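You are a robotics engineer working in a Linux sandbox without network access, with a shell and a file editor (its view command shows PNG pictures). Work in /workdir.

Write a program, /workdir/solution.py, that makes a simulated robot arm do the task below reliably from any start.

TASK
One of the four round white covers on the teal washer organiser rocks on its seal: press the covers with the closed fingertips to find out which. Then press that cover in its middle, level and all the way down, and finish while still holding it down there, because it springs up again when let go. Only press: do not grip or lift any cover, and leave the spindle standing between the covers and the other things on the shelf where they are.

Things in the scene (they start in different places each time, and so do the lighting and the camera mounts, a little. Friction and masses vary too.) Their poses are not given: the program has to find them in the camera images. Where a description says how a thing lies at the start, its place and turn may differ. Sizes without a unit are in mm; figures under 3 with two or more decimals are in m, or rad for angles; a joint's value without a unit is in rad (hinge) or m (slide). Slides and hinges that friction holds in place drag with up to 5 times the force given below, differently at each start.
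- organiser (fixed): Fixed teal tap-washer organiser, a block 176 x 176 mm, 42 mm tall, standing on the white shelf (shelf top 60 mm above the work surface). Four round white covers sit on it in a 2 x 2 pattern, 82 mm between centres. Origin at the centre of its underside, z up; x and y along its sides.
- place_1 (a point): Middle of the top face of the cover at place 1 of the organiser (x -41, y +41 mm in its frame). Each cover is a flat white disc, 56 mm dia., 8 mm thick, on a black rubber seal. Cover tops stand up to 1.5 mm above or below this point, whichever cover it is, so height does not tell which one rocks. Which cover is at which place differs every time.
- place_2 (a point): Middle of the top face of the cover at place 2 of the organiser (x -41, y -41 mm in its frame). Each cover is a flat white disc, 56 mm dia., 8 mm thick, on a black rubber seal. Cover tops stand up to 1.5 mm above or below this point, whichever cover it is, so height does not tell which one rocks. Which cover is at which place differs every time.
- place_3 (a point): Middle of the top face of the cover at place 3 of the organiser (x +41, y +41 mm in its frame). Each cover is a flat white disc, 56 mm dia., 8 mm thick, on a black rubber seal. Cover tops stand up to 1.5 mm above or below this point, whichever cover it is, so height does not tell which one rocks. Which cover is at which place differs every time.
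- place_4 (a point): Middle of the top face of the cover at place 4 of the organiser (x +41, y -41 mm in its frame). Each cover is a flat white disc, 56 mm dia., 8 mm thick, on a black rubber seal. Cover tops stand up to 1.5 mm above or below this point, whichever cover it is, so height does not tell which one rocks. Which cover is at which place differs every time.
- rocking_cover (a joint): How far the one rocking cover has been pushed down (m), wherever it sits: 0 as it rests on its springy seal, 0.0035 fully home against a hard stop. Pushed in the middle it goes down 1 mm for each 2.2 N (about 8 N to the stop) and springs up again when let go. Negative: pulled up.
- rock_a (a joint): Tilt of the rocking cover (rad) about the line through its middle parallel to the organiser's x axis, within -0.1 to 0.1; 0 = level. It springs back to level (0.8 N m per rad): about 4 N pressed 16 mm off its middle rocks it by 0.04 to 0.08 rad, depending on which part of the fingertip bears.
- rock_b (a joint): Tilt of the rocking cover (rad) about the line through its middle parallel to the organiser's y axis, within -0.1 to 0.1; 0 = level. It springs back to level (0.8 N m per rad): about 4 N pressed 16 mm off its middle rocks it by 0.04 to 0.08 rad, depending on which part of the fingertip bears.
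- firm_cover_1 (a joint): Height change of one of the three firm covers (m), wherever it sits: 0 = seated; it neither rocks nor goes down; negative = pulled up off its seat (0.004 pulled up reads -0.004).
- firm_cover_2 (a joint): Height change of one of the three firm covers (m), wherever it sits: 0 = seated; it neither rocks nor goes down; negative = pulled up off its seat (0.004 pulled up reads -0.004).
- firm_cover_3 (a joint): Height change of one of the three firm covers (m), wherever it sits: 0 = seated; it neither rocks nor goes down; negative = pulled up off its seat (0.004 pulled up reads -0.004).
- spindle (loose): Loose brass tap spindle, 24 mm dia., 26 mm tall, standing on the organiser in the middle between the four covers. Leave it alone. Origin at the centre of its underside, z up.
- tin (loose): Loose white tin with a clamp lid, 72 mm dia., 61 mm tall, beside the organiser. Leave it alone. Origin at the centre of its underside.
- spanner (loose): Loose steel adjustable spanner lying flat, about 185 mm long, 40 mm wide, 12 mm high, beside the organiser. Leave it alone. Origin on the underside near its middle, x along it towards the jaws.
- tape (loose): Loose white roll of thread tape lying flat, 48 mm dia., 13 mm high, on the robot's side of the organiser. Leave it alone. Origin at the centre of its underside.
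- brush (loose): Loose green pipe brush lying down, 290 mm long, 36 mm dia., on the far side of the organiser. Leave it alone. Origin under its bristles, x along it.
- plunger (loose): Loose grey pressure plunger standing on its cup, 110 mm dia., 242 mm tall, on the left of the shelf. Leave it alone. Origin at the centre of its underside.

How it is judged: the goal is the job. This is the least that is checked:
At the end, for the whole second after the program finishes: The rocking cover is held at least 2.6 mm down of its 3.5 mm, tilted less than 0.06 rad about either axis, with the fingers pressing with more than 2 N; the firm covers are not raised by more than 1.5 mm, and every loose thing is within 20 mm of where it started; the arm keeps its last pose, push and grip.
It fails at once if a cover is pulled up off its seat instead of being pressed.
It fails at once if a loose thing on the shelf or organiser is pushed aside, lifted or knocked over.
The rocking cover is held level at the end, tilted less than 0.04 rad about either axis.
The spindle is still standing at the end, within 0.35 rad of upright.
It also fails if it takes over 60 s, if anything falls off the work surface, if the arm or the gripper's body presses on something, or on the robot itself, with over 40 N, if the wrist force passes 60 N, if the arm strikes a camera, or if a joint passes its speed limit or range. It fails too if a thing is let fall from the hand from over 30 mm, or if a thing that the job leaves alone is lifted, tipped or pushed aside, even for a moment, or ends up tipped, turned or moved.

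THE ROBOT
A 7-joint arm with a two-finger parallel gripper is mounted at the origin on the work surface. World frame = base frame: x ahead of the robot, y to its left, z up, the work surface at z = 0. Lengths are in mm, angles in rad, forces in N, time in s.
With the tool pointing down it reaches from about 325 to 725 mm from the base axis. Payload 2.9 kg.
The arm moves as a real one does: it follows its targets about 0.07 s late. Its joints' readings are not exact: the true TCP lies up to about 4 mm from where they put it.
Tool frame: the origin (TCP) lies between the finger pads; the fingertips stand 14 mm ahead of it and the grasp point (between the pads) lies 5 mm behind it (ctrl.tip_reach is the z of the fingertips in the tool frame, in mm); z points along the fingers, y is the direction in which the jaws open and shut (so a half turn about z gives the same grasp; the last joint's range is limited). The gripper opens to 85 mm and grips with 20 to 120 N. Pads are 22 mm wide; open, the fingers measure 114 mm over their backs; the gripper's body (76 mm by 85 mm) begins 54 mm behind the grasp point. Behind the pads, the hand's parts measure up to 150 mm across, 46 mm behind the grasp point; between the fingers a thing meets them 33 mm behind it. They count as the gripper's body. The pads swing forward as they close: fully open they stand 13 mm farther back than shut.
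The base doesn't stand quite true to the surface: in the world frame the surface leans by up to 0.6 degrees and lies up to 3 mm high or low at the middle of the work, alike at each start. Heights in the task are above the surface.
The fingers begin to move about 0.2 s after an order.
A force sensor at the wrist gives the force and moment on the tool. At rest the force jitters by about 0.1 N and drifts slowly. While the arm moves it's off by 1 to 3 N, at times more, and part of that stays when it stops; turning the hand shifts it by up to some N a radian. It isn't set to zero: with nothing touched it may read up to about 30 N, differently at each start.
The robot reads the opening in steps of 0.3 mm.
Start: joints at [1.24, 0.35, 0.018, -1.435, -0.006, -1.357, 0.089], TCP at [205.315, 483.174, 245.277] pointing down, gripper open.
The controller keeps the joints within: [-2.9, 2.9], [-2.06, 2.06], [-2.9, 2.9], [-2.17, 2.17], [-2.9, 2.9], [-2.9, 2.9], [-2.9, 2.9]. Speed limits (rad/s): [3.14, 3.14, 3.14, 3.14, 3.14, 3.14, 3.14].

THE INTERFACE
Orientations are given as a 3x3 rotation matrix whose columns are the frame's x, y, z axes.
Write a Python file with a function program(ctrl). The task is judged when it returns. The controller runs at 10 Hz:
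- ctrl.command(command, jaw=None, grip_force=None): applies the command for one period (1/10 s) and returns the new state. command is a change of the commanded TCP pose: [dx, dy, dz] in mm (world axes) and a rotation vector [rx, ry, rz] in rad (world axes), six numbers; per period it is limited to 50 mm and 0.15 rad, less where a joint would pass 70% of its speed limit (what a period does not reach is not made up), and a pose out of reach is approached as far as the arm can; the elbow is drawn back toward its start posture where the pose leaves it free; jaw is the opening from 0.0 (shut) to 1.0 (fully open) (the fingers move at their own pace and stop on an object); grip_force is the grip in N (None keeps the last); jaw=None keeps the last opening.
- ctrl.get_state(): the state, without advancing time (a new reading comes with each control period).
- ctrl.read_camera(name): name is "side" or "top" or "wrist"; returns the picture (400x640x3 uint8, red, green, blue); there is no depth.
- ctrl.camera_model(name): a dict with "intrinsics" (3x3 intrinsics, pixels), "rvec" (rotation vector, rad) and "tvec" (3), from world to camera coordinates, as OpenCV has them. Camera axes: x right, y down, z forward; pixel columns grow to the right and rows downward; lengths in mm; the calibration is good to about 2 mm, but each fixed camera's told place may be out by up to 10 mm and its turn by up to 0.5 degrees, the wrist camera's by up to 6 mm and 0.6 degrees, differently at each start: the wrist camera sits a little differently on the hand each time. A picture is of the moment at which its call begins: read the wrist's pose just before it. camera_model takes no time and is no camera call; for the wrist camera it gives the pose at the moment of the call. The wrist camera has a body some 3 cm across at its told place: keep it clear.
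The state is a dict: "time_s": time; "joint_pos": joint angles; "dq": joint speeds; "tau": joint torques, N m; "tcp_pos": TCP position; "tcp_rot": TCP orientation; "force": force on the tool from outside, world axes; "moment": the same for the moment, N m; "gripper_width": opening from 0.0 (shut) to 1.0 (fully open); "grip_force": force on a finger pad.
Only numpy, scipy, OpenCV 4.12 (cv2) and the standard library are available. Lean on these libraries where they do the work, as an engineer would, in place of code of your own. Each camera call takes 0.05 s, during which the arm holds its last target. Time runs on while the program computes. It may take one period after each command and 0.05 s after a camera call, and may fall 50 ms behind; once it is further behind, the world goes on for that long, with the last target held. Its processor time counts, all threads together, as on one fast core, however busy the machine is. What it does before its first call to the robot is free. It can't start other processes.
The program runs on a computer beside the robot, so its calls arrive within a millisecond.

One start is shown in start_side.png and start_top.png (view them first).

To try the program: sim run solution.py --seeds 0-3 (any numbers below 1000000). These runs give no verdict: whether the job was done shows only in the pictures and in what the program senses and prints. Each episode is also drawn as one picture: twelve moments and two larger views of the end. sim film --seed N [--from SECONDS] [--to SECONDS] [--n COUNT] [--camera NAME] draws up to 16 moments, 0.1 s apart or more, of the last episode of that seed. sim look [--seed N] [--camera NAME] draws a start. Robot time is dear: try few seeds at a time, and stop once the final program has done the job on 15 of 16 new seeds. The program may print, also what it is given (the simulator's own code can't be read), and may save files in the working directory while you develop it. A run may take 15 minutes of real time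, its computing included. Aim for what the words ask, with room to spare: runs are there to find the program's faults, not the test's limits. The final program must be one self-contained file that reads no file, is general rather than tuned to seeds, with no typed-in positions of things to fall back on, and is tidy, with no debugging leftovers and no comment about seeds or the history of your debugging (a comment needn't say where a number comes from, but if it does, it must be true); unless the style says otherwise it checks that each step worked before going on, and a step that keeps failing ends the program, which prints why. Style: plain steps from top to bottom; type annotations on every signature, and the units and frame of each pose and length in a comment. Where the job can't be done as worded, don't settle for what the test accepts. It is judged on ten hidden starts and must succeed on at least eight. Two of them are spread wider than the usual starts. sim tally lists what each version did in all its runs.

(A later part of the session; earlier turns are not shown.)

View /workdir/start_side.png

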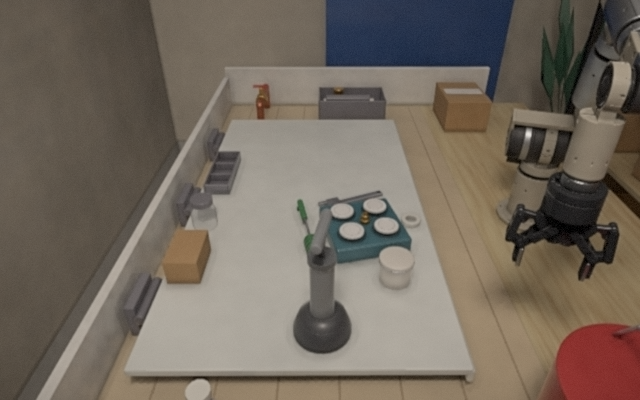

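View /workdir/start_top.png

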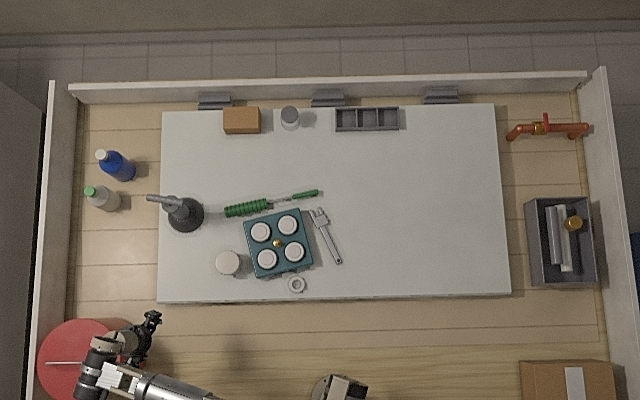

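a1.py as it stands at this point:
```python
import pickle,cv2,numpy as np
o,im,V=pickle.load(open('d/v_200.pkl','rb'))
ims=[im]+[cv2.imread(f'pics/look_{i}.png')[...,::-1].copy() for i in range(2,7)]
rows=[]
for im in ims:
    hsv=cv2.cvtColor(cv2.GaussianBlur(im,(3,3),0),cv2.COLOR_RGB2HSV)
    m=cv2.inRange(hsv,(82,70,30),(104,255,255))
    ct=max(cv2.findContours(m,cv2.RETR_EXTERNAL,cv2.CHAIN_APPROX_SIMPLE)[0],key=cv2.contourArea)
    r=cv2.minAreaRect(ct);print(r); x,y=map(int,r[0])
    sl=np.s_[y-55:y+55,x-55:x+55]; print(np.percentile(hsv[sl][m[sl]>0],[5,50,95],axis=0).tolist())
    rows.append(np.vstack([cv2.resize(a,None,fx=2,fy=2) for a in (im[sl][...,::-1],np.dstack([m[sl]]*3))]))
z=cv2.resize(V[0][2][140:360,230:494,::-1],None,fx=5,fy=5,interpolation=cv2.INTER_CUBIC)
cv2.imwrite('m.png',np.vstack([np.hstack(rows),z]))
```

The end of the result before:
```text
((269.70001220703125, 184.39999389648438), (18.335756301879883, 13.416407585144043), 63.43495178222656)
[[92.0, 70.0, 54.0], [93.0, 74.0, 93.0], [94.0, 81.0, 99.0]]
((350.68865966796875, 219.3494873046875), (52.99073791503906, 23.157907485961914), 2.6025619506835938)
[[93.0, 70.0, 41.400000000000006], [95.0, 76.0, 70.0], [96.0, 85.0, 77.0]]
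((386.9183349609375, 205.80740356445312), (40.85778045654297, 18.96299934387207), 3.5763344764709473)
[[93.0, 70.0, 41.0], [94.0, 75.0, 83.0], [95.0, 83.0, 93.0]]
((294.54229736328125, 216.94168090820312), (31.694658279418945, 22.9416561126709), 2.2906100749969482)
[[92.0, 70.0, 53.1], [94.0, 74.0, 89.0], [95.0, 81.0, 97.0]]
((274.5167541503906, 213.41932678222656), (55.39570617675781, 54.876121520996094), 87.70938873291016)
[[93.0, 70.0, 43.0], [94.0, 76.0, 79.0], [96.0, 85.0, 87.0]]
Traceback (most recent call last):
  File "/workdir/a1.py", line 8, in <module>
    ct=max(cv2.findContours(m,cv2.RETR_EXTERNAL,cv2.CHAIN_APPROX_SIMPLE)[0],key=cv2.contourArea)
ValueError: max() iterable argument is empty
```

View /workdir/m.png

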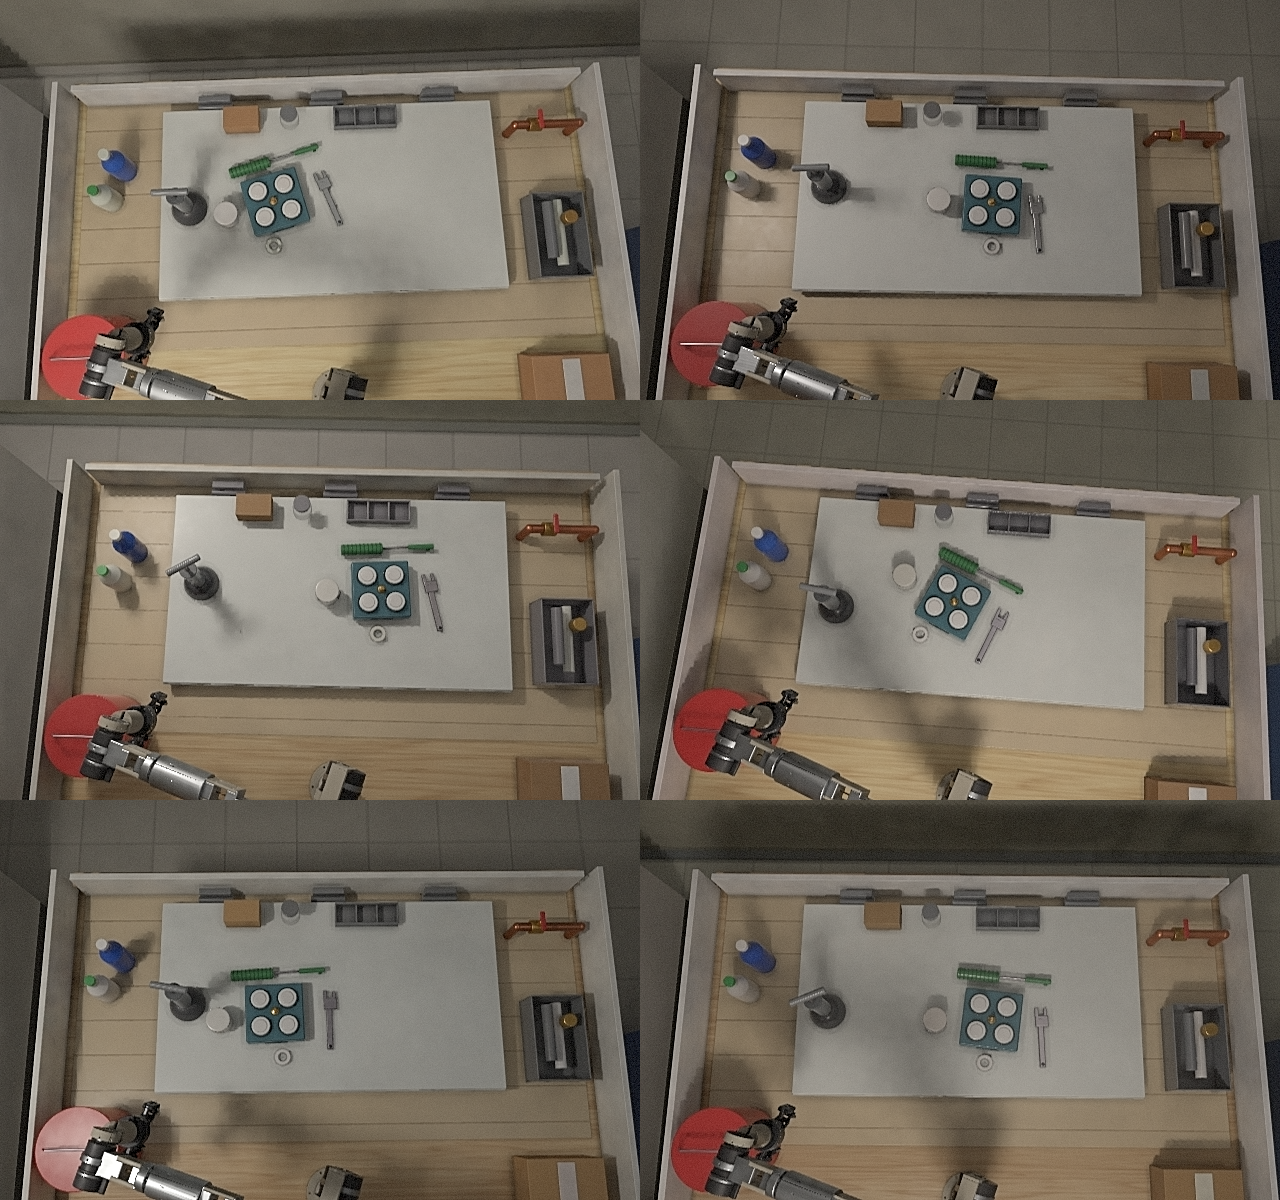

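```bash
cd /workdir; sed -i 's/(82,70,30),(104/(80,35,30),(105/' a1.py; python3 a1.py
```

View /workdir/m.png

```text
((274.64410400390625, 201.36122131347656), (57.98466110229492, 57.805694580078125), 72.6459732055664)
[[87.0, 40.0, 54.0], [93.0, 65.0, 86.0], [94.0, 78.0, 98.0]]
((351.60772705078125, 204.45303344726562), (57.078895568847656, 57.289127349853516), 3.012787342071533)
[[90.0, 41.85000000000001, 41.0], [94.0, 70.0, 66.0], [96.0, 84.0, 78.0]]
((381.0, 190.0), (56.0, 58.0), 90.0)
[[90.0, 41.0, 46.0], [94.0, 67.0, 79.0], [95.0, 80.0, 94.0]]
((312.1792907714844, 202.37734985351562), (56.23744583129883, 57.79150390625), 29.05460548400879)
[[87.0, 39.0, 53.0], [93.0, 64.0, 84.0], [95.0, 79.0, 96.0]]
((274.47564697265625, 213.19769287109375), (57.912811279296875, 58.24598693847656), 88.26429748535156)
[[90.0, 40.0, 45.0], [94.0, 71.0, 75.0], [95.0, 83.0, 86.0]]
((350.7743835449219, 219.03050231933594), (56.3200798034668, 55.76792907714844), 6.340191841125488)
[[87.0, 35.0, 62.0], [92.0, 43.0, 83.0], [94.0, 53.0, 93.0]]
```

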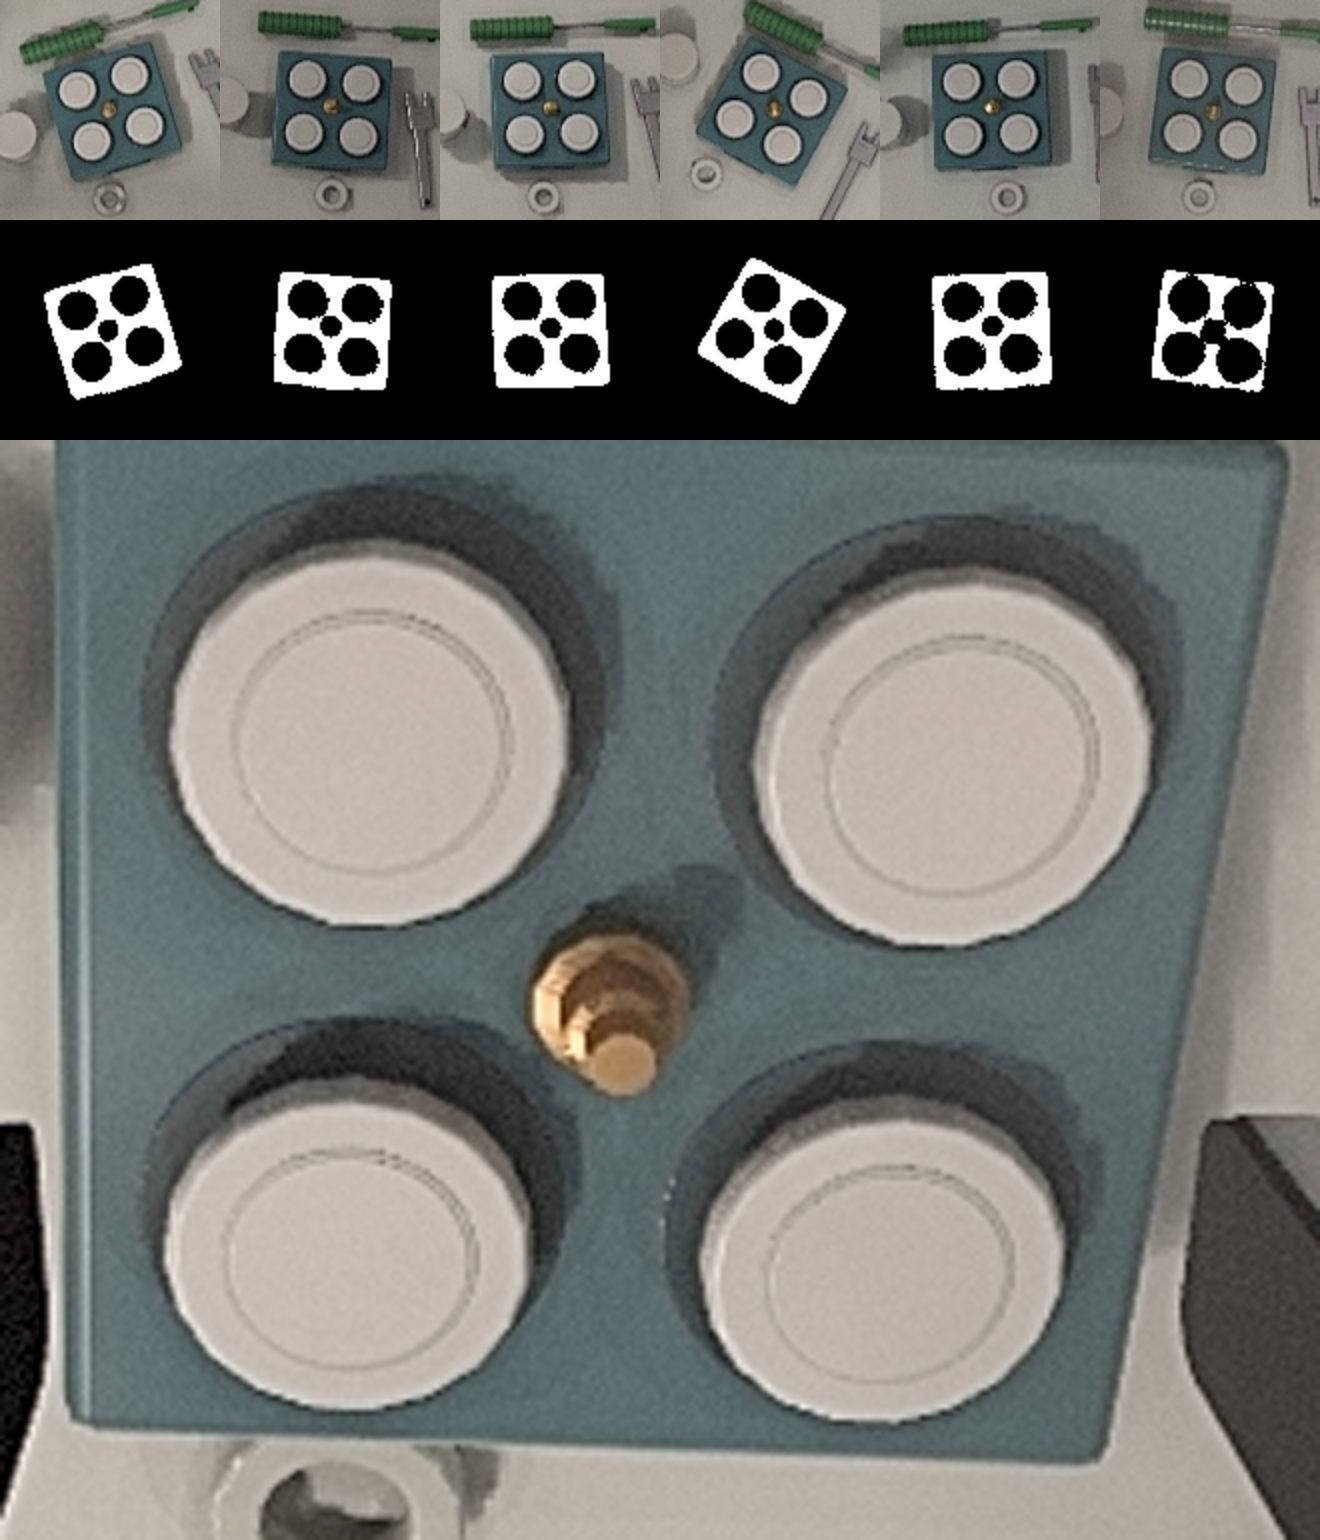

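```bash
cd /workdir; cat > vis.py <<'E'
from dataclasses import dataclass

import cv2
import numpy as np
from scipy.optimize import least_squares
from scipy.spatial.transform import Rotation

COVER_RADIUS = 28.0
COVER_PITCH = 82.0
ROUGH_COVER_Z = 114.0
PLACES = COVER_PITCH / 2 * np.array([[1, 1], [-1, 1], [-1, -1], [1, -1]])

@dataclass
class Camera:
    intrinsics: np.ndarray
    rot: np.ndarray
    pos: np.ndarray

    def to_plane(self, pixels, z):
        rays = np.c_[pixels, np.ones(len(pixels))] @ np.linalg.inv(self.intrinsics).T @ self.rot.T
        return self.pos + rays * ((z - self.pos[2]) / rays[:, 2:])

    def project(self, points):
        seen = (points - self.pos) @ self.rot @ self.intrinsics.T
        return seen[:, :2] / seen[:, 2:]

def mk(m):
    R=cv2.Rodrigues(np.array(m['rvec'],float))[0]; return Camera(np.array(m['intrinsics']),R.T,-R.T@np.array(m['tvec']).ravel())

def fit_circle(points):
    solution = np.linalg.lstsq(np.c_[2 * points, np.ones(len(points))], (points**2).sum(1), rcond=None)[0]
    distances = np.linalg.norm(points - solution[:2], axis=1)
    return solution[:2], distances.mean(), distances.std()

def find_covers(image,camera):
    smooth = cv2.GaussianBlur(image, (3, 3), 0)
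    teal = cv2.inRange(cv2.cvtColor(smooth, cv2.COLOR_RGB2HSV), (78, 22, 25), (106, 255, 255))
    teal = cv2.morphologyEx(teal, cv2.MORPH_CLOSE, np.ones((3, 3), np.uint8))
    red = smooth[..., 0]
    patches = cv2.findContours(teal, cv2.RETR_EXTERNAL, cv2.CHAIN_APPROX_SIMPLE)[0]
    for patch in sorted(patches, key=cv2.contourArea, reverse=True)[:4]:
        block = cv2.fillConvexPoly(np.zeros_like(teal), cv2.convexHull(patch), 1) > 0
        dark, white = np.percentile(red[block], [30, 85])
        count, labels, stats, _ = cv2.connectedComponentsWithStats((block & (red > (dark + white) / 2)).astype(np.uint8))
        centres = []
        for label in np.flatnonzero(stats[1:, cv2.CC_STAT_AREA] > 80) + 1:
            blob = labels == label
            face = blob & (red > 0.85 * np.median(red[blob]))
            outline = max(cv2.findContours(face.astype(np.uint8), cv2.RETR_EXTERNAL, cv2.CHAIN_APPROX_NONE)[0], key=len)
            centre, radius, scatter = fit_circle(camera.to_plane(outline[:, 0], ROUGH_COVER_Z)[:, :2])
            print('  ',centre,radius,scatter)
            if abs(radius - COVER_RADIUS) < 6 and scatter < 1.6: centres.append([*centre, ROUGH_COVER_Z])
        if len(centres)==4: return np.array(centres)
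E
cat > a2.py <<'E'
from vis import *
import pickle,time
np.set_printoptions(precision=2,suppress=True,linewidth=200)
o,im,V=pickle.load(open('d/v_200.pkl','rb'))
tc=mk(pickle.load(open('d/p0.pkl','rb'))['top'][0])
for im in [im]+[cv2.imread(f'pics/look_{i}.png')[...,::-1].copy() for i in range(2,7)]:
    t=time.time();c=find_covers(im,tc); print(c.mean(0),time.time()-t)
D=[]
for s,m,im in V:
    cam=mk(m); c=find_covers(im,cam)
    if c is None: continue
    print(c.mean(0)); d=c-c.mean(0); c=c[np.argsort((np.arctan2(d[:,1],d[:,0])-.3)%(2*np.pi))]
    D.append((cam,cam.project(c)))
def fit(D):
    def res(x):
        P=np.c_[PLACES,x[4:8]]@Rotation.from_rotvec([x[14],x[15],x[3]]).as_matrix().T+x[:3]
        r=[(Camera(c.intrinsics,c.rot@Rotation.from_rotvec(x[11:14]).as_matrix(),c.pos+c.rot@x[8:11]).project(P)-u).ravel()/.5 for c,u in D]
        return np.r_[np.concatenate(r),x[4:8]/1,x[8:11]/4,x[11:14]/.007,x[14:]/.007]
    r=least_squares(res,np.r_[570,180,114,.3,np.zeros(12)],x_scale='jac'); x=r.x
    print(x[:8],x[8:11],np.degrees(x[11:]),r.fun[:8*len(D)].std()*.5, np.sqrt(np.diag(np.linalg.inv(r.jac.T@r.jac)))[:3])
for idx in [range(len(D)),[0],[0,1],[0,2],[0,1,2],[0,2,4],[0,2,3],[0,3]]:
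    if max(idx)<len(D): print(list(idx)); fit([D[i] for i in idx])
E
python3 a2.py
```

```text
   [623.85 158.17] 24.844083003747123 0.8701659419904088
   [603.47 237.53] 24.653905638319632 0.7790685024635576
   [545.2 136.9] 24.509755851768922 0.8439650427446529
   [524.76 216.74] 24.85018673197036 0.8170782493476411
[574.32 187.33 114.  ] 0.020022153854370117
   [602.13 -10.32] 24.569872901614954 0.7558190490511596
   [592.69 -91.58] 24.60011978091784 0.896509570824637
   [520.38  -2.16] 24.959573544071205 0.8354245091281228
   [511.12 -82.83] 24.595157687512227 0.8102601221036254
[556.58 -46.72 114.  ] 0.004837751388549805
   [639.92 -95.72] 24.8618403031241 0.8480259074210045
   [ 639.42 -177.92] 24.951663050825886 0.8689661505240359
   [557.48 -95.18] 24.58774948796416 0.8382497469022256
   [ 556.91 -177.03] 24.65961508804769 0.8758625381626306
[ 598.43 -136.46  114.  ] 0.0042324066162109375
   [621.99  85.6 ] 24.851563008991437 0.7467261636692455
   [579.28  15.44] 24.46480131023944 0.791396206667664
   [551.78 127.06] 24.602984557930423 0.7562835386734734
   [509.93  56.83] 24.733437124559035 0.7579040460553063
[565.75  71.23 114.  ] 0.00433802604675293
   [580.72 148.61] 25.084866863447775 0.7663182723273918
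   [579.54 231.41] 24.881836753203505 0.9645176665902733
   [498.37 146.87] 24.779942089467713 0.7193167150860621
   [496.96 229.97] 24.949314171155354 0.8136483131150587
[538.9  189.22 114.  ] 0.004289865493774414
   [555.94  -9.08] 25.262064238789996 0.8572590823197072
   [542.04 -90.17] 25.188052554717785 0.8984102832395506
   [474.07   4.3 ] 25.104058944026033 0.8904836573516323
   [460.88 -76.72] 25.383882123615596 0.7207242782091443
[508.23 -42.92 114.  ] 0.004206657409667969
   [608.43 223.34] 27.03320934387719 0.28173534142052087
   [630.11 142.68] 26.692942661468624 0.3182477598543789
   [578.45 177.53] 8.641060258121025 2.8489593243383298
   [545.61 254.36] 10.94393135524937 4.189260851599355
   [526.63 202.32] 26.993861199539836 0.39595009115676344
   [549.06 121.86] 26.739206835699978 0.43142395016175733
[578.56 172.55 114.  ]
   [634.04 145.14] 26.699347734394504 0.2359608786683857
   [612.23 226.43] 26.99414791214001 0.26173606381068015
   [553.22 124.45] 26.728034787576988 0.3201618744667857
   [580.15 181.73] 6.875573109145846 2.63335779124079
   [534.1  201.73] 23.283280734862558 3.7138826715971023
   [556.93 245.79] 5.972596633938503 2.5337450622157083
   [638.47 144.11] 26.77025769642644 0.22426956979665846
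   [557.7  123.38] 26.746115925666246 0.24182035821179362
   [582.34 181.39] 5.290229535246636 0.8846876835268761
   [617.04 225.86] 27.049081313054785 0.24297633286994483
   [541.86 200.76] 21.1592729297401 4.620883493245606
   [561.72 122.46] 24.696730930021047 2.8555629942968266
   [640.74 140.22] 26.95181555496534 0.23986587143495203
   [538.51 200.87] 27.081598442147893 0.2282920154560086
   [586.26 172.87] 7.6765351418873164 2.6156746105246227
   [619.96 221.87] 27.21487269383033 0.2536448894028691
   [635.74 143.21] 25.266060215377482 2.5703853606150666
   [557.08 122.83] 26.846729052928932 0.2489371554590763
   [580.38 180.75] 5.018371535251171 0.33900078466139566
   [616.65 225.84] 27.265199861908357 0.22883800587962347
   [542.42 200.09] 19.761169846069055 5.161114699896439
   [608.07 222.71] 27.292315741088945 0.2549575857359682
   [629.92 141.85] 26.89521469044377 0.31339656132586063
   [577.99 175.98] 9.113362080975264 3.5108188397851428
   [525.62 201.65] 27.19525817938808 0.33526435978755703
   [548.5 120.9] 26.93809695553514 0.497317854379419
[578.03 171.78 114.  ]
[0, 1]
[581.83 171.76 120.25   0.25   0.33   0.76  -0.5   -0.6 ] [-0.02  0.03 -0.08] [-0.03  0.45  0.15  0.24  0.09] 0.11278938181372154 [4.14 4.19 4.1 ]
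[0]
[581.63 173.03 119.85   0.25   0.21   0.67  -0.52  -0.36] [ 0.  0. -0.] [0.02 0.19 0.06 0.2  0.06] 0.17511514247340226 [4.38 4.44 4.29]
[0, 1]
[581.83 171.76 120.25   0.25   0.33   0.76  -0.5   -0.6 ] [-0.02  0.03 -0.08] [-0.03  0.45  0.15  0.24  0.09] 0.11278938181372154 [4.14 4.19 4.1 ]
```

```bash
cd /workdir; python3 - <<'E'
s=open('vis.py').read()
s=s[:s.index('def fit_circle')]+'''
def sample(plane, camera, points):
    pixels = camera.project(points.reshape(-1, 3)).reshape(*points.shape[:2], 2).astype(np.float32)
    return cv2.remap(plane, pixels, None, cv2.INTER_LINEAR, borderMode=cv2.BORDER_REPLICATE)

def find_organiser(image, camera):
    hsv = cv2.cvtColor(cv2.GaussianBlur(image, (3, 3), 0), cv2.COLOR_RGB2HSV)
    teal = cv2.inRange(hsv, (78, 20, 25), (104, 255, 255))
    teal = cv2.morphologyEx(teal, cv2.MORPH_CLOSE, np.ones((5, 5), np.uint8))
    patches = cv2.findContours(teal, cv2.RETR_EXTERNAL, cv2.CHAIN_APPROX_SIMPLE)[0]
    for patch in sorted(patches, key=cv2.contourArea, reverse=True)[:5]:
        covers = find_covers(image, camera, camera.to_plane(np.array([cv2.minAreaRect(patch)[0]]), ROUGH_COVER_Z)[0])
        if covers is not None: return covers

def find_covers(image, camera, near):
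    red = image[..., 0].astype(np.float32)
    steps = np.arange(-130.0, 131.0, 2.0)
    grid = near + np.dstack([*np.meshgrid(steps, steps), np.zeros((len(steps),) * 2)])
    radii = np.hypot(*np.mgrid[-34:35:2, -34:35:2])
    face, seal = radii < 25, (radii > 29) & (radii < 35)
    score = cv2.filter2D(np.log(sample(red, camera, grid) + 10), -1, face / face.sum() - seal / seal.sum())
    peaks = (score == cv2.dilate(score, np.ones((21, 21), np.uint8))) & (score > 0.2)
    print('   ',np.sort(score[peaks])[::-1])
    spots = grid[peaks][np.argsort(-score[peaks])[:7]]
    for four in map(np.array, combinations(spots, 4)):
        if np.abs(np.sort(pdist(four)) / (COVER_PITCH * np.sqrt([1, 1, 1, 1, 2, 2])) - 1).max() < 0.12:
            return four

def trace(image,camera,rough):
    angles = np.linspace(0, 2 * np.pi, 72, endpoint=False)
    spokes = np.c_[np.cos(angles), np.sin(angles), np.zeros(72)]
    radii = np.arange(20.0, 35.0, 0.2)
    red = cv2.GaussianBlur(image[..., 0].astype(np.float32),(3,3),0)
    profile = sample(red, camera, rough + spokes[:, None] * radii[:, None])
    dark = profile < 0.8 * np.median(profile[:, radii < 24], axis=1, keepdims=True)
    rim = (spokes[:, :2] * radii[dark.argmax(1), None])[dark.any(1)]
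    fit = least_squares(lambda c: np.linalg.norm(rim - c[:2], axis=1) - c[2], [0, 0, COVER_RADIUS], loss="cauchy", f_scale=0.4)
    print('      ',fit.x,np.sum(np.abs(fit.fun)<.8))
    return rough+[*fit.x[:2],0]
'''
s=s.replace('import cv2','from itertools import combinations\nfrom scipy.spatial.distance import pdist\nimport cv2').replace('114.0','118.0')
open('vis.py','w').write(s)
s=open('a2.py').read()
s=s.replace('c=find_covers(im,tc)','c=find_organiser(im,tc)').replace('c=find_covers(im,cam)','t=time.time();c=find_covers(im,cam,np.array([574,187,118.])); c=np.array([trace(im,cam,k) for k in c]);print(time.time()-t)')
open('a2.py','w').write(s)
E
python3 a2.py
```

```text
    [1.36 1.29 1.28 1.27 0.45 0.39 0.32 0.24 0.23 0.22 0.21 0.21 0.21 0.2 ]
[572.6  186.64 118.  ] 0.01141667366027832
    [1.44 1.41 1.36 1.35 0.34 0.34 0.33 0.29 0.27 0.26 0.26 0.26 0.21]
[555.28 -46.67 118.  ] 0.005847930908203125
    [1.4  1.37 1.37 1.31 0.3  0.29 0.29 0.29 0.28 0.26 0.23]
[ 596.38 -136.24  118.  ] 0.005701303482055664
    [1.33 1.32 1.26 1.26 0.32 0.31 0.29 0.28 0.26 0.25 0.25 0.22 0.2 ]
[564.64  71.29 118.  ] 0.005340576171875
    [1.43 1.41 1.4  1.39 0.33 0.32 0.31 0.3  0.3  0.27 0.22 0.21 0.21 0.21]
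[537.54 187.93 118.  ] 0.005429744720458984
    [1.01 0.98 0.96 0.95]
[507.84 -42.31 118.  ] 0.005457401275634766
    [1.06 0.95 0.88 0.86 0.81 0.76 0.34 0.34 0.31 0.27 0.26 0.24 0.22 0.21 0.2 ]
       [-2.82 -0.23 27.19] 72
       [-2.61  0.45 26.9 ] 67
       [-2.19  0.54 27.22] 72
       [-0.8  -0.84 26.88] 72
0.025445222854614258
[580.4  173.48 118.  ]
    [0.79 0.79 0.73 0.66 0.4  0.37 0.32 0.29 0.28 0.25 0.24 0.22 0.21 0.21]
       [-0.86 -1.4  26.86] 72
       [-0.32  0.63 27.21] 72
       [-2.44  0.11 26.92] 72
       [-2.86 -0.05 27.15] 72
0.02183389663696289
[584.38 175.32 118.  ]
    [0.86 0.83 0.74 0.59 0.55 0.38 0.37 0.34 0.28 0.27 0.26 0.24 0.22]
       [-0.2   1.31 27.21] 72
       [ 0.92  0.79 26.91] 72
       [-0.59  0.32 26.83] 72
       [-2.63  0.57 27.15] 72
0.020416259765625
[588.37 173.75 118.  ]
    [0.86 0.85 0.7  0.6  0.37 0.34 0.33 0.32 0.25 0.23 0.22 0.21]
       [ 0.19 -1.11 27.07] 72
       [-0.26  1.35 27.36] 72
       [-2.52  0.63 27.24] 72
       [ 0.58  2.38 27.04] 49
0.019814729690551758
[590.   169.81 118.  ]
    [0.86 0.8  0.73 0.57 0.56 0.4  0.4  0.34 0.32 0.3  0.25 0.25]
       [-0.42  0.94 27.29] 72
       [ 0.76  0.23 26.95] 72
       [-0.84 -0.17 26.82] 72
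       [-1.03  2.12 26.98] 53
0.021619796752929688
[588.12 173.28 118.  ]
    [0.99 0.95 0.9  0.85 0.8  0.32 0.31 0.29 0.26 0.25 0.24 0.23 0.22]
       [-3.21 -0.84 27.29] 71
       [-2.74 -0.15 26.92] 65
       [-2.19 -0.01 27.28] 72
       [-0.74 -1.4  26.93] 70
0.02285623550415039
[580.28 172.9  118.  ]
[0, 1, 2, 3, 4, 5]
[584.93 169.77 119.96   0.25   0.56   0.87  -0.75  -0.69] [ 3.09 -0.61 -0.43] [0.31 0.36 0.07 0.33 0.06] 0.18892107041656478 [0.22 0.32 4.02]
[0]
[581.71 173.01 119.83   0.26   0.17   0.69  -0.48  -0.38] [-0.  0.  0.] [0.03 0.19 0.06 0.19 0.07] 0.1688331148327651 [4.38 4.44 4.29]
[0, 1]
[584.91 169.91 119.89   0.26   0.33   0.77  -0.64  -0.47] [ 3.28 -1.33 -0.44] [0.16 0.31 0.05 0.25 0.06] 0.11753716025136017 [0.4  0.49 4.18]
[0, 2]
[584.95 169.88 119.95   0.26   0.41   0.83  -0.72  -0.52] [ 3.78 -1.34 -0.43] [0.15 0.22 0.01 0.28 0.05] 0.13574157352218336 [0.28 0.38 4.15]
[0, 1, 2]
[584.95 169.88 119.91   0.25   0.46   0.87  -0.77  -0.57] [ 3.68 -1.24 -0.4 ] [0.17 0.24 0.02 0.3  0.05] 0.10682843764566066 [0.27 0.37 4.12]
[0, 2, 4]
[584.88 169.9  119.43   0.25   0.48   0.83  -0.72  -0.59] [ 3.58 -0.18  0.04] [0.4  0.25 0.03 0.3  0.05] 0.16776468015817655 [0.27 0.36 4.09]
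[0, 2, 3]
[584.94 169.88 119.83   0.25   0.51   0.86  -0.75  -0.62] [ 3.82 -1.27 -0.35] [0.17 0.21 0.01 0.31 0.06] 0.10588845280300754 [0.25 0.34 4.07]
[0, 3]
[584.91 169.87 120.     0.25   0.43   0.74  -0.58  -0.59] [ 3.54 -1.64 -0.54] [0.08 0.27 0.03 0.26 0.07] 0.11336103671449843 [0.26 0.35 4.11]
```

```bash
cd /workdir; (cat vis.py | grep -v "print("; cat <<'E'
import pickle
Rot=Rotation
def down(y): return Rot.from_euler('z',y).as_matrix()@np.diag([1.,-1,-1])
def program(ctrl):
    np.set_printoptions(precision=2,suppress=True,linewidth=200)
    s=ctrl.get_state()
    def move(p,R,v=250,w=1.3,settle=3,jaw=None):
        s=ctrl.get_state()
        d=np.array(p)-s['tcp_pos']; r=Rot.from_matrix(R@s['tcp_rot'].T).as_rotvec()
        n=int(np.ceil(15*max(np.linalg.norm(d)/v,np.linalg.norm(r)/w,.1)))
        u=np.linspace(0,1,n+1); u=np.diff(3*u**2-2*u**3)
        for k in u: ctrl.command(np.r_[d*k,r*k],jaw=jaw)
        for k in range(settle): s=ctrl.command([0]*6)
        s=ctrl.get_state(); print('mv',round(s['time_s'],2),s['tcp_pos']-p,1000*Rot.from_matrix(s['tcp_rot']@R.T).as_rotvec())
    c=find_organiser(ctrl.read_camera('top'),mk(ctrl.camera_model('top'))); o=c.mean(0)
    move(s['tcp_pos']+[0,0,115],s['tcp_rot'],settle=1)
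    y0=np.arctan2(o[1],o[0])
    move([o[0],o[1],360],down(y0),settle=1)
    D=[]
    for dy in (0,-.8,-1.6):
        move([o[0],o[1],260],down(y0+dy))
        cam=mk(ctrl.camera_model('wrist')); im=ctrl.read_camera('wrist')
        D.append((cam,cam.project(np.array([trace(im,cam,trace(im,cam,k)) for k in (find_covers(im,cam,o) if not D else c)]))))
        c=cam.to_plane(D[-1][1],118.)
    def res(x):
        P=x[:12].reshape(4,3)
        r=[(Camera(c.intrinsics,c.rot@Rotation.from_rotvec(x[15:]).as_matrix(),c.pos+c.rot@x[12:15]).project(P)-u).ravel()/.5 for c,u in D]
        dd=pdist(P[:,:2]); 
        return np.r_[np.concatenate(r),x[12:15]/4,x[15:]/.007,(np.sort(dd)-82*np.sqrt([1,1,1,1,2,2]))/.1,(P[:,2]-P[:,2].mean())/1.]
    x=least_squares(res,np.r_[c.ravel(),np.zeros(6)],x_scale='jac').x; P=x[:12].reshape(4,3); print(P,x[12:])
    R=down(y0-1.6); L=[]; ims=[]
    for p in P:
        move(p+[0,0,14+25],R,jaw=0.)
        move(p+[0,0,14+6],R); move(p+[0,0,14+6],R)
        s0=ctrl.get_state(); log=[]; cz=0
        for i in range(45):
            s=ctrl.command([0,0,-.5,0,0,0]); cz-=.5; log.append((cz,s))
            if s['force'][2]-s0['force'][2]>14: break
        for i in range(5): log.append((cz,ctrl.command([0]*6)))
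        ims.append(ctrl.read_camera('wrist'))
        for z,s in log: print(z,s['tcp_pos']-p-[0,0,14],s['force']-s0['force'],1000*(s['moment']-s0['moment']),1000*Rot.from_matrix(s['tcp_rot']@R.T).as_rotvec())
        L.append((p,s0,log))
        move(p+[0,0,14+25],R,settle=1)
    pickle.dump(L,open('d/L.pkl','wb'))
    cv2.imwrite('m.png',np.vstack([np.hstack(ims[:2]),np.hstack(ims[2:])])[...,::-1])
E
) > p2.py; sim run p2.py --seeds 1
```

View /workdir/m.png

```text
seed 1: ran (28.5 s)
  peaks (forces smoothed over 0.04 s; joint_speed as a share of its limit): {'wrist_N': 17.16, 'joint_speed': 0.37}
  printed:
    mv 0.85 [ 2.68 -1.53  1.48] [ 1.93 -2.73 -4.1 ]
    mv 3.85 [ 1.12 -0.83 -1.28] [-0.98  3.96 -2.48]
    mv 4.75 [-0.31  2.3  -0.32] [-0.77  0.63  3.71]
    mv 6.1 [-0.29 -1.23  1.03] [ 2.09 -1.87 -4.08]
    mv 7.45 [ 1.54  0.72 -2.37] [-0.59  4.23  1.38]
    [[535.03 199.45 120.8 ]
     [614.42 220.02 120.36]
     [555.62 120.08 119.23]
     [634.99 140.64 119.42]] [ 3.26 -1.19 -0.35  0.    0.01  0.  ]
    mv 8.5 [-1.57  0.09  1.9 ] [ 0.5  -1.37  1.63]
    mv 9.0 [ 0.77 -1.07  1.  ] [ 1.04 -2.7  -2.07]
    mv 9.5 [-0.26 -0.12 -2.04] [-1.54  2.96 -0.01]
    -0.5 [-0.5  -0.24  3.43] [0.04 0.18 0.28] [3.44 5.7  4.97] [-2.09  4.07  0.02]
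    -1.0 [-0.67 -0.33  2.78] [0.13 0.08 0.35] [ 0.68 -4.81 -2.63] [-2.38  4.82  0.  ]
    -1.5 [-0.58 -0.28  2.18] [-0.27 -0.09  0.5 ] [ 0.83  7.04 -3.94] [-2.32  4.63  0.02]
    -2.0 [-0.55 -0.25  1.59] [-0.3  -0.06  0.14] [-0.28  6.97 -4.1 ] [-2.32  4.63  0.05]
    -2.5 [-0.53 -0.25  1.02] [-0.16 -0.01 -0.06] [ 3.76  1.07 -6.08] [-2.31  4.63  0.03]
    -3.0 [-0.52 -0.24  0.47] [-0.09 -0.04  0.01] [ 6.   -0.61 -0.81] [-2.31  4.64  0.03]
    -3.5 [-0.53 -0.25 -0.08] [ 0.25 -0.11  0.14] [ 6.48 -3.34 -7.  ] [-2.31  4.68 -0.02]
    -4.0 [-0.42 -0.18  0.05] [ 0.13 -0.19  0.12] [1.93 1.4  7.17] [-1.81  3.66  0.02]
    -4.5 [-0.36 -0.14 -0.01] [ 0.11 -0.03  0.11] [3.35 1.41 4.54] [-1.49  2.98  0.04]
    -5.0 [-0.32 -0.15 -0.16] [-0.17 -0.08  1.08] [-5.7  48.44  4.9 ] [-1.32  2.55  0.04]
    -5.5 [-0.31 -0.13 -0.22] [-0.64 -0.22  2.82] [-12.25 175.42   8.99] [-1.18  2.22  0.1 ]
    -6.0 [-0.31 -0.14 -0.25] [-1.63 -0.33  5.41] [-35.84 351.13   9.52] [-1.12  1.87  0.16]
    -6.5 [-0.28 -0.11 -0.28] [-2.52 -0.48  7.73] [-60.62 509.2    2.35] [-1.07  1.52  0.21]
    -7.0 [-0.27 -0.13 -0.3 ] [-2.97 -0.55  9.68] [-81.91 638.94  -0.55] [-1.09  1.25  0.27]
    -7.5 [-0.27 -0.13 -0.34] [-3.67 -0.77 11.4 ] [-100.73  765.22    3.28] [-1.03  1.01  0.29]
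    -8.0 [-0.26 -0.14 -0.37] [-4.28 -0.72 13.37] [-120.58  886.79    0.71] [-1.05  0.7   0.39]
    -8.5 [-0.25 -0.15 -0.44] [-4.84 -0.83 15.15] [-144.79 1013.34   -3.51] [-1.05  0.49  0.42]
    -8.5 [-0.22 -0.15 -0.4 ] [-5.16 -0.9  15.33] [-156.04 1051.48   -1.08] [-1.01  0.21  0.47]
    -8.5 [-0.25 -0.15 -0.42] [-5.05 -0.93 15.4 ] [-161.6  1036.32   -0.25] [-1.    0.26  0.47]
    -8.5 [-0.26 -0.12 -0.43] [-5.07 -0.93 15.24] [-162.39 1046.3    -5.1 ] [-0.99  0.25  0.51]
    -8.5 [-0.25 -0.13 -0.41] [-5.07 -0.88 15.33] [-163.67 1041.78   -6.06] [-1.    0.22  0.53]
    -8.5 [-0.24 -0.14 -0.41] [-5.11 -1.07 15.31] [-159.02 1041.02    2.82] [-1.01  0.19  0.5 ]
    mv 12.05 [ 0.12 -0.17 -3.67] [ 0.49 -0.69 -0.42]
    mv 12.85 [ 0.51 -1.04  1.99] [ 1.35 -0.23 -2.58]
    mv 13.35 [-1.03  3.4  -1.82] [-1.86  2.81  5.74]
    mv 13.85 [ 0.83 -4.13 -1.72] [-1.26  2.64 -6.16]
    -0.5 [ 0.74 -3.55  4.97] [-0.37 -0.07  0.18] [ 9.08  8.45 -1.01] [-0.64  1.45 -5.36]
    -1.0 [ 0.59 -2.83  4.93] [-0.1  -0.22  0.45] [ 0.97 14.58 -2.18] [-0.29  0.65 -4.23]
    -1.5 [ 0.3  -2.04  4.68] [ 0.03 -0.22  0.45] [4.07 5.87 2.78] [-0.17  0.35 -2.98]
    -2.0 [ 0.02 -1.17  4.33] [-0.1  -0.29  0.77] [-2.26  5.7  -5.16] [-0.1   0.11 -1.57]
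    -2.5 [-0.33 -0.19  3.96] [-0.4  -0.11  0.56] [21.57 11.93 -5.16] [ 0.17  0.02 -0.05]
    -3.0 [-0.18 -0.62  3.59] [-0.7  -0.08  0.29] [ 4.84 13.29 -0.7 ] [ 0.55 -0.02 -1.09]
    -3.5 [ 0.2  -1.48  3.31] [-0.34 -0.14  0.31] [10.2   0.91 -5.23] [-0.03 -0.64 -1.98]
    -4.0 [ 0.33 -1.85  2.96] [-0.21 -0.28  0.48] [4.93 5.16 1.81] [ 0.12 -0.77 -2.66]
    -4.5 [ 0.46 -2.05  2.63] [-0.07 -0.27  0.38] [6.2  5.69 4.41] [ 0.28 -1.05 -3.02]
    -5.0 [ 0.5  -2.14  2.32] [-0.27 -0.05  0.61] [ 7.25  6.53 -6.32] [ 0.42 -1.28 -3.21]
    -5.5 [ 0.54 -2.2   1.98] [-0.31 -0.12  0.45] [ 4.89 13.7  -5.42] [ 0.5  -1.5  -3.32]
    -6.0 [ 0.57 -2.18  1.67] [-0.41 -0.03  0.45] [ 2.15  0.69 -1.66] [ 0.62 -1.78 -3.31]
    -6.5 [ 0.59 -2.14  1.36] [-0.37 -0.46  0.44] [ 0.2  14.   -7.69] [ 0.72 -2.05 -3.26]
    -7.0 [ 0.6  -2.13  1.03] [-0.26 -0.2   0.27] [ 4.72  9.91 -8.45] [ 0.84 -2.28 -3.26]
    -7.5 [ 0.63 -2.1   0.74] [-0.14 -0.32  0.48] [ 3.91 15.   -3.27] [ 0.95 -2.6  -3.22]
    -8.0 [ 0.66 -2.08  0.44] [-0.19 -0.46  0.48] [-1.13 12.05 -2.94] [ 1.05 -2.89 -3.22]
    -8.5 [ 0.72 -2.08  0.03] [-0.22 -0.32  0.61] [ 4.65  2.66 -2.63] [ 1.07 -3.09 -3.22]
    -9.0 [ 0.73 -2.06 -0.91] [-0.52 -0.31  2.12] [28.71 38.88 -5.27] [ 0.81 -2.51 -3.18]
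    -9.5 [ 0.72 -2.03 -1.64] [-0.77  0.07  3.59] [44.82 66.58 -8.  ] [ 0.57 -2.09 -3.08]
    -10.0 [ 0.73 -2.07 -2.31] [-0.72  0.06  5.22] [64.52 73.52 -8.15] [ 0.36 -1.8  -3.09]
    -10.5 [ 0.74 -2.05 -2.87] [-0.83 -0.    6.32] [72.03 81.78 -4.69] [ 0.28 -1.68 -3.03]
    -11.0 [ 0.72 -2.04 -3.23] [-0.92  0.11  7.09] [79.18 89.34 -9.65] [ 0.18 -1.64 -2.95]
    -11.5 [ 0.73 -2.05 -3.51] [-0.76  0.09  7.77] [ 88.55  92.88 -11.28] [ 0.11 -1.71 -2.97]
    -12.0 [ 0.73 -2.05 -3.79] [-0.95  0.17  9.23] [113.82 100.94  -9.39] [ 0.03 -1.76 -2.89]
    -12.5 [ 0.72 -2.05 -3.83] [-1.02  0.21 10.2 ] [120.72 101.16  -7.52] [-0.05 -1.88 -2.84]
    -13.0 [ 0.73 -2.05 -3.86] [-1.15  0.26 11.66] [129.37 166.94  -9.34] [-0.21 -2.08 -2.74]
    -13.5 [ 0.76 -2.06 -3.92] [-2.02  0.32 13.45] [112.72 282.8  -11.01] [-0.22 -2.32 -2.7 ]
    -14.0 [ 0.78 -2.07 -3.97] [-2.39  0.17 15.28] [ 88.58 400.59 -10.86] [-0.3  -2.6  -2.64]
    -14.0 [ 0.78 -2.07 -4.  ] [-2.89  0.1  16.26] [ 84.04 455.13 -12.06] [-0.38 -2.68 -2.6 ]
    -14.0 [ 0.77 -2.04 -4.01] [-2.99  0.04 16.36] [ 68.68 476.78 -13.27] [-0.4  -2.66 -2.54]
    -14.0 [ 0.78 -2.02 -4.  ] [-3.15 -0.13 16.58] [ 71.18 501.76 -17.49] [-0.41 -2.67 -2.52]
    -14.0 [ 0.8  -2.05 -4.01] [-3.12 -0.06 16.86] [ 63.86 516.14 -11.04] [-0.47 -2.69 -2.52]
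    -14.0 [ 0.81 -2.06 -4.  ] [-3.11 -0.04 16.98] [ 59.96 539.95 -12.93] [-0.48 -2.69 -2.58]
    mv 17.5 [ -2.02  -2.99 -11.78] [-4.73 13.58 -3.1 ]
    mv 18.5 [1.35 7.2  7.68] [  6.49 -11.33  10.  ]
    mv 19.0 [-0.52 -3.05  0.92] [-0.57  0.49 -5.34]
    mv 19.5 [-0.28 -2.73 -1.48] [-0.83  2.54 -4.97]
    -0.5 [-0.3  -2.01  4.48] [-0.1  -0.04 -0.14] [10.47 11.   -5.57] [-0.26  2.33 -4.19]
    -1.0 [ 0.01 -1.48  4.05] [-0.42 -0.08 -0.13] [15.82 10.81 -3.01] [-0.21  1.67 -3.14]
    -1.5 [ 0.4  -1.63  3.79] [-0.1  -0.17 -0.23] [10.28  9.17 -0.66] [-0.81  0.86 -2.86]
    -2.0 [ 0.7  -1.65  3.53] [-0.29 -0.08 -0.47] [-3.03  4.47 -2.42] [-0.83  0.19 -2.93]
    -2.5 [ 0.99 -1.56  3.27] [-0.24  0.07 -0.34] [10.63 13.88 -0.19] [-0.64 -0.47 -2.97]
    -3.0 [ 1.21 -1.12  2.97] [-0.39  0.1  -0.63] [14.24 20.55 -2.16] [-0.16 -0.98 -2.4 ]
    -3.5 [ 1.5  -1.03  2.69] [-0.27  0.17 -0.09] [ 1.33 10.75 -1.5 ] [ 0.09 -1.6  -2.39]
    -4.0 [ 1.78 -0.91  2.42] [-0.35  0.03 -0.6 ] [15.45 12.2   1.58] [ 0.36 -2.21 -2.37]
    -4.5 [ 2.08 -0.77  2.17] [-0.35  0.07 -0.51] [15.83 13.92 -6.05] [ 0.57 -2.89 -2.46]
    -5.0 [ 2.41 -0.9   1.91] [-0.09  0.09 -0.43] [ 8.09 10.5  -1.81] [ 0.05 -3.66 -2.14]
    -5.5 [ 1.93 -1.05  0.99] [-0.35 -0.04 -0.33] [ 6.66 19.46 -0.68] [-0.27 -2.61 -2.11]
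    -6.0 [ 1.48 -1.19  0.13] [-0.02 -0.08  0.15] [ 0.77 14.86 -1.02] [-0.55 -1.61 -2.13]
    -6.5 [ 1.27 -1.27 -0.49] [-0.35 -0.16  1.97] [25.62 62.41 -3.19] [-0.74 -1.15 -2.07]
    -7.0 [ 1.26 -1.23 -0.55] [-0.72 -0.83  4.27] [-71.84 120.61   2.24] [-0.82 -1.46 -1.88]
    -7.5 [ 1.28 -1.23 -0.57] [-1.55 -0.77  7.64] [-100.99  278.08   -5.62] [-0.85 -1.78 -1.79]
    -8.0 [ 1.3  -1.22 -0.61] [-2.25 -0.96  9.92] [-132.27  424.1    -5.08] [-0.84 -1.98 -1.73]
    -8.5 [ 1.32 -1.25 -0.64] [-2.88 -0.95 12.19] [-154.54  571.13   -7.34] [-0.89 -2.18 -1.75]
    -9.0 [ 1.32 -1.21 -0.7 ] [-3.7  -1.12 14.48] [-180.47  710.87   -2.44] [-0.85 -2.34 -1.63]
    -9.0 [ 1.34 -1.22 -0.71] [-4.09 -0.59 15.12] [-88.06 799.37  -9.53] [-1.22 -2.49 -1.3 ]
    -9.0 [ 1.33 -1.22 -0.7 ] [-4.26 -0.87 15.31] [-123.94  794.82   -8.2 ] [-1.27 -2.49 -1.2 ]
    -9.0 [ 1.35 -1.22 -0.68] [-4.21 -0.85 15.1 ] [-122.6   792.48  -12.99] [-1.25 -2.56 -1.23]
    -9.0 [ 1.33 -1.21 -0.7 ] [-4.13 -0.86 15.24] [-117.75  791.12   -7.41] [-1.25 -2.49 -1.24]
    -9.0 [ 1.34 -1.24 -0.69] [-4.18 -0.82 15.3 ] [-127.24  790.2    -5.31] [-1.3  -2.52 -1.25]
    mv 22.15 [-1.   -0.94 -6.91] [-2.48  5.84 -0.64]
    mv 23.05 [0.32 1.99 4.97] [ 4.16 -5.54  0.91]
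    mv 23.55 [ 0.35 -0.48 -1.22] [-0.41  2.64 -0.64]
    mv 24.05 [-0.45 -1.17 -2.03] [-1.88  2.82 -1.3 ]
    -0.5 [-0.27 -1.1   4.87] [-0.28 -0.09  0.16] [-1.13  8.7   0.58] [-1.48  1.26 -1.38]
    -1.0 [-0.23 -1.06  4.82] [-0.04 -0.02  0.37] [-4.78  3.2  -1.61] [-1.17  0.29 -1.43]
    -1.5 [-0.19 -1.21  4.68] [-0.11 -0.17  0.48] [-0.25 -3.35 -5.69] [-1.74 -0.26 -1.21]
    -2.0 [-0.15 -1.28  4.41] [-0.19  0.09  0.29] [ 5.22  2.3  -4.01] [-1.87 -0.63 -1.25]
    -2.5 [-0.15 -1.29  4.14] [ 0.06  0.05 -0.01] [-0.95 -1.84 -1.24] [-1.76 -0.93 -1.39]
    -3.0 [-0.14 -1.2   3.88] [-0.02  0.27  0.04] [9.8  2.26 2.68] [-1.56 -1.25 -1.39]
    -3.5 [-0.14 -1.17  3.58] [0.09 0.29 0.  ] [ 3.13 -3.36 -2.88] [-1.51 -1.5  -1.41]
    -4.0 [-0.17 -0.7   3.29] [ 0.16 -0.12  0.32] [ 1.88  2.01 -0.17] [-0.86 -1.73 -0.85]
    -4.5 [-0.19 -0.39  2.98] [ 0.1  -0.04  0.12] [-3.24  3.48  4.77] [-0.36 -1.96 -0.5 ]
    -5.0 [-0.05 -0.66  2.76] [ 0.04 -0.1   0.16] [-2.81  5.42 -1.63] [-0.88 -2.55 -0.4 ]
    -5.5 [-0.01 -0.71  2.48] [ 0.19 -0.01  0.26] [-1.84  1.38  4.39] [-0.67 -2.84 -0.56]
    -6.0 [ 0.03 -0.67  2.21] [0.2  0.11 0.31] [-4.12  3.91  5.7 ] [-0.4  -3.15 -0.62]
    -6.5 [ 0.06 -0.64  1.93] [ 0.1  -0.04  0.19] [-3.96  8.88  6.23] [-0.21 -3.47 -0.65]
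    -7.0 [ 0.07 -0.6   1.67] [ 0.14 -0.02  0.24] [-2.55  5.    2.94] [-0.03 -3.78 -0.66]
    -7.5 [ 0.12 -0.53  1.2 ] [ 0.24 -0.07 -0.04] [ 4.06 -4.28  4.76] [ 0.13 -3.88 -0.68]
    -8.0 [-0.07 -0.53 -0.14] [0.06 0.03 0.05] [2.24 6.89 4.91] [-0.08 -2.52 -0.66]
    -8.5 [-0.15 -0.52 -1.06] [0.12 0.23 2.49] [23.09 59.06  9.82] [-0.27 -1.65 -0.67]
    -9.0 [-0.14 -0.55 -1.14] [0.   0.97 5.2 ] [157.39  92.77   0.77] [-0.8  -1.48 -0.33]
    -9.5 [-0.11 -0.53 -1.15] [-1.61  1.04  7.9 ] [174.37 373.9   -0.08] [-0.76 -1.55 -0.33]
    -10.0 [-0.1  -0.53 -1.22] [-1.95  0.86 10.53] [175.92 465.01  -1.95] [-0.74 -1.82 -0.5 ]
    -10.5 [-0.1  -0.52 -1.25] [-2.72  0.76 12.18] [148.8  575.11  -2.44] [-0.72 -2.05 -0.51]
    -11.0 [-0.07 -0.55 -1.27] [-3.23  0.64 13.92] [123.77 695.19   2.37] [-0.74 -2.31 -0.53]
    -11.5 [-0.07 -0.52 -1.31] [-3.85  0.54 15.84] [123.81 818.81  -2.82] [-0.66 -2.55 -0.57]
    -11.5 [-0.07 -0.55 -1.34] [-4.52  1.08 16.5 ] [235.6  914.41   5.64] [-1.   -2.64 -0.35]
    -11.5 [-0.06 -0.54 -1.32] [-4.52  1.15 16.53] [261.07 920.84  -6.19] [-0.96 -2.67 -0.39]
    -11.5 [-0.06 -0.53 -1.33] [-4.45  0.5  16.78] [118.74 911.76  -0.34] [-1.02 -2.65 -0.3 ]
    -11.5 [-0.07 -0.51 -1.34] [-4.44  0.19 16.55] [ 60.9  908.9   -1.65] [-1.02 -2.61 -0.29]
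    -11.5 [-0.06 -0.54 -1.34] [-4.66  0.6  16.68] [133.22 948.12  -3.66] [-1.11 -2.62 -0.25]
    mv 27.2 [ -1.46  -0.94 -10.21] [-2.45  9.66 -0.58]
seed 1 drawn, picture: /workdir/pics/film_3_1.png
1 run
```

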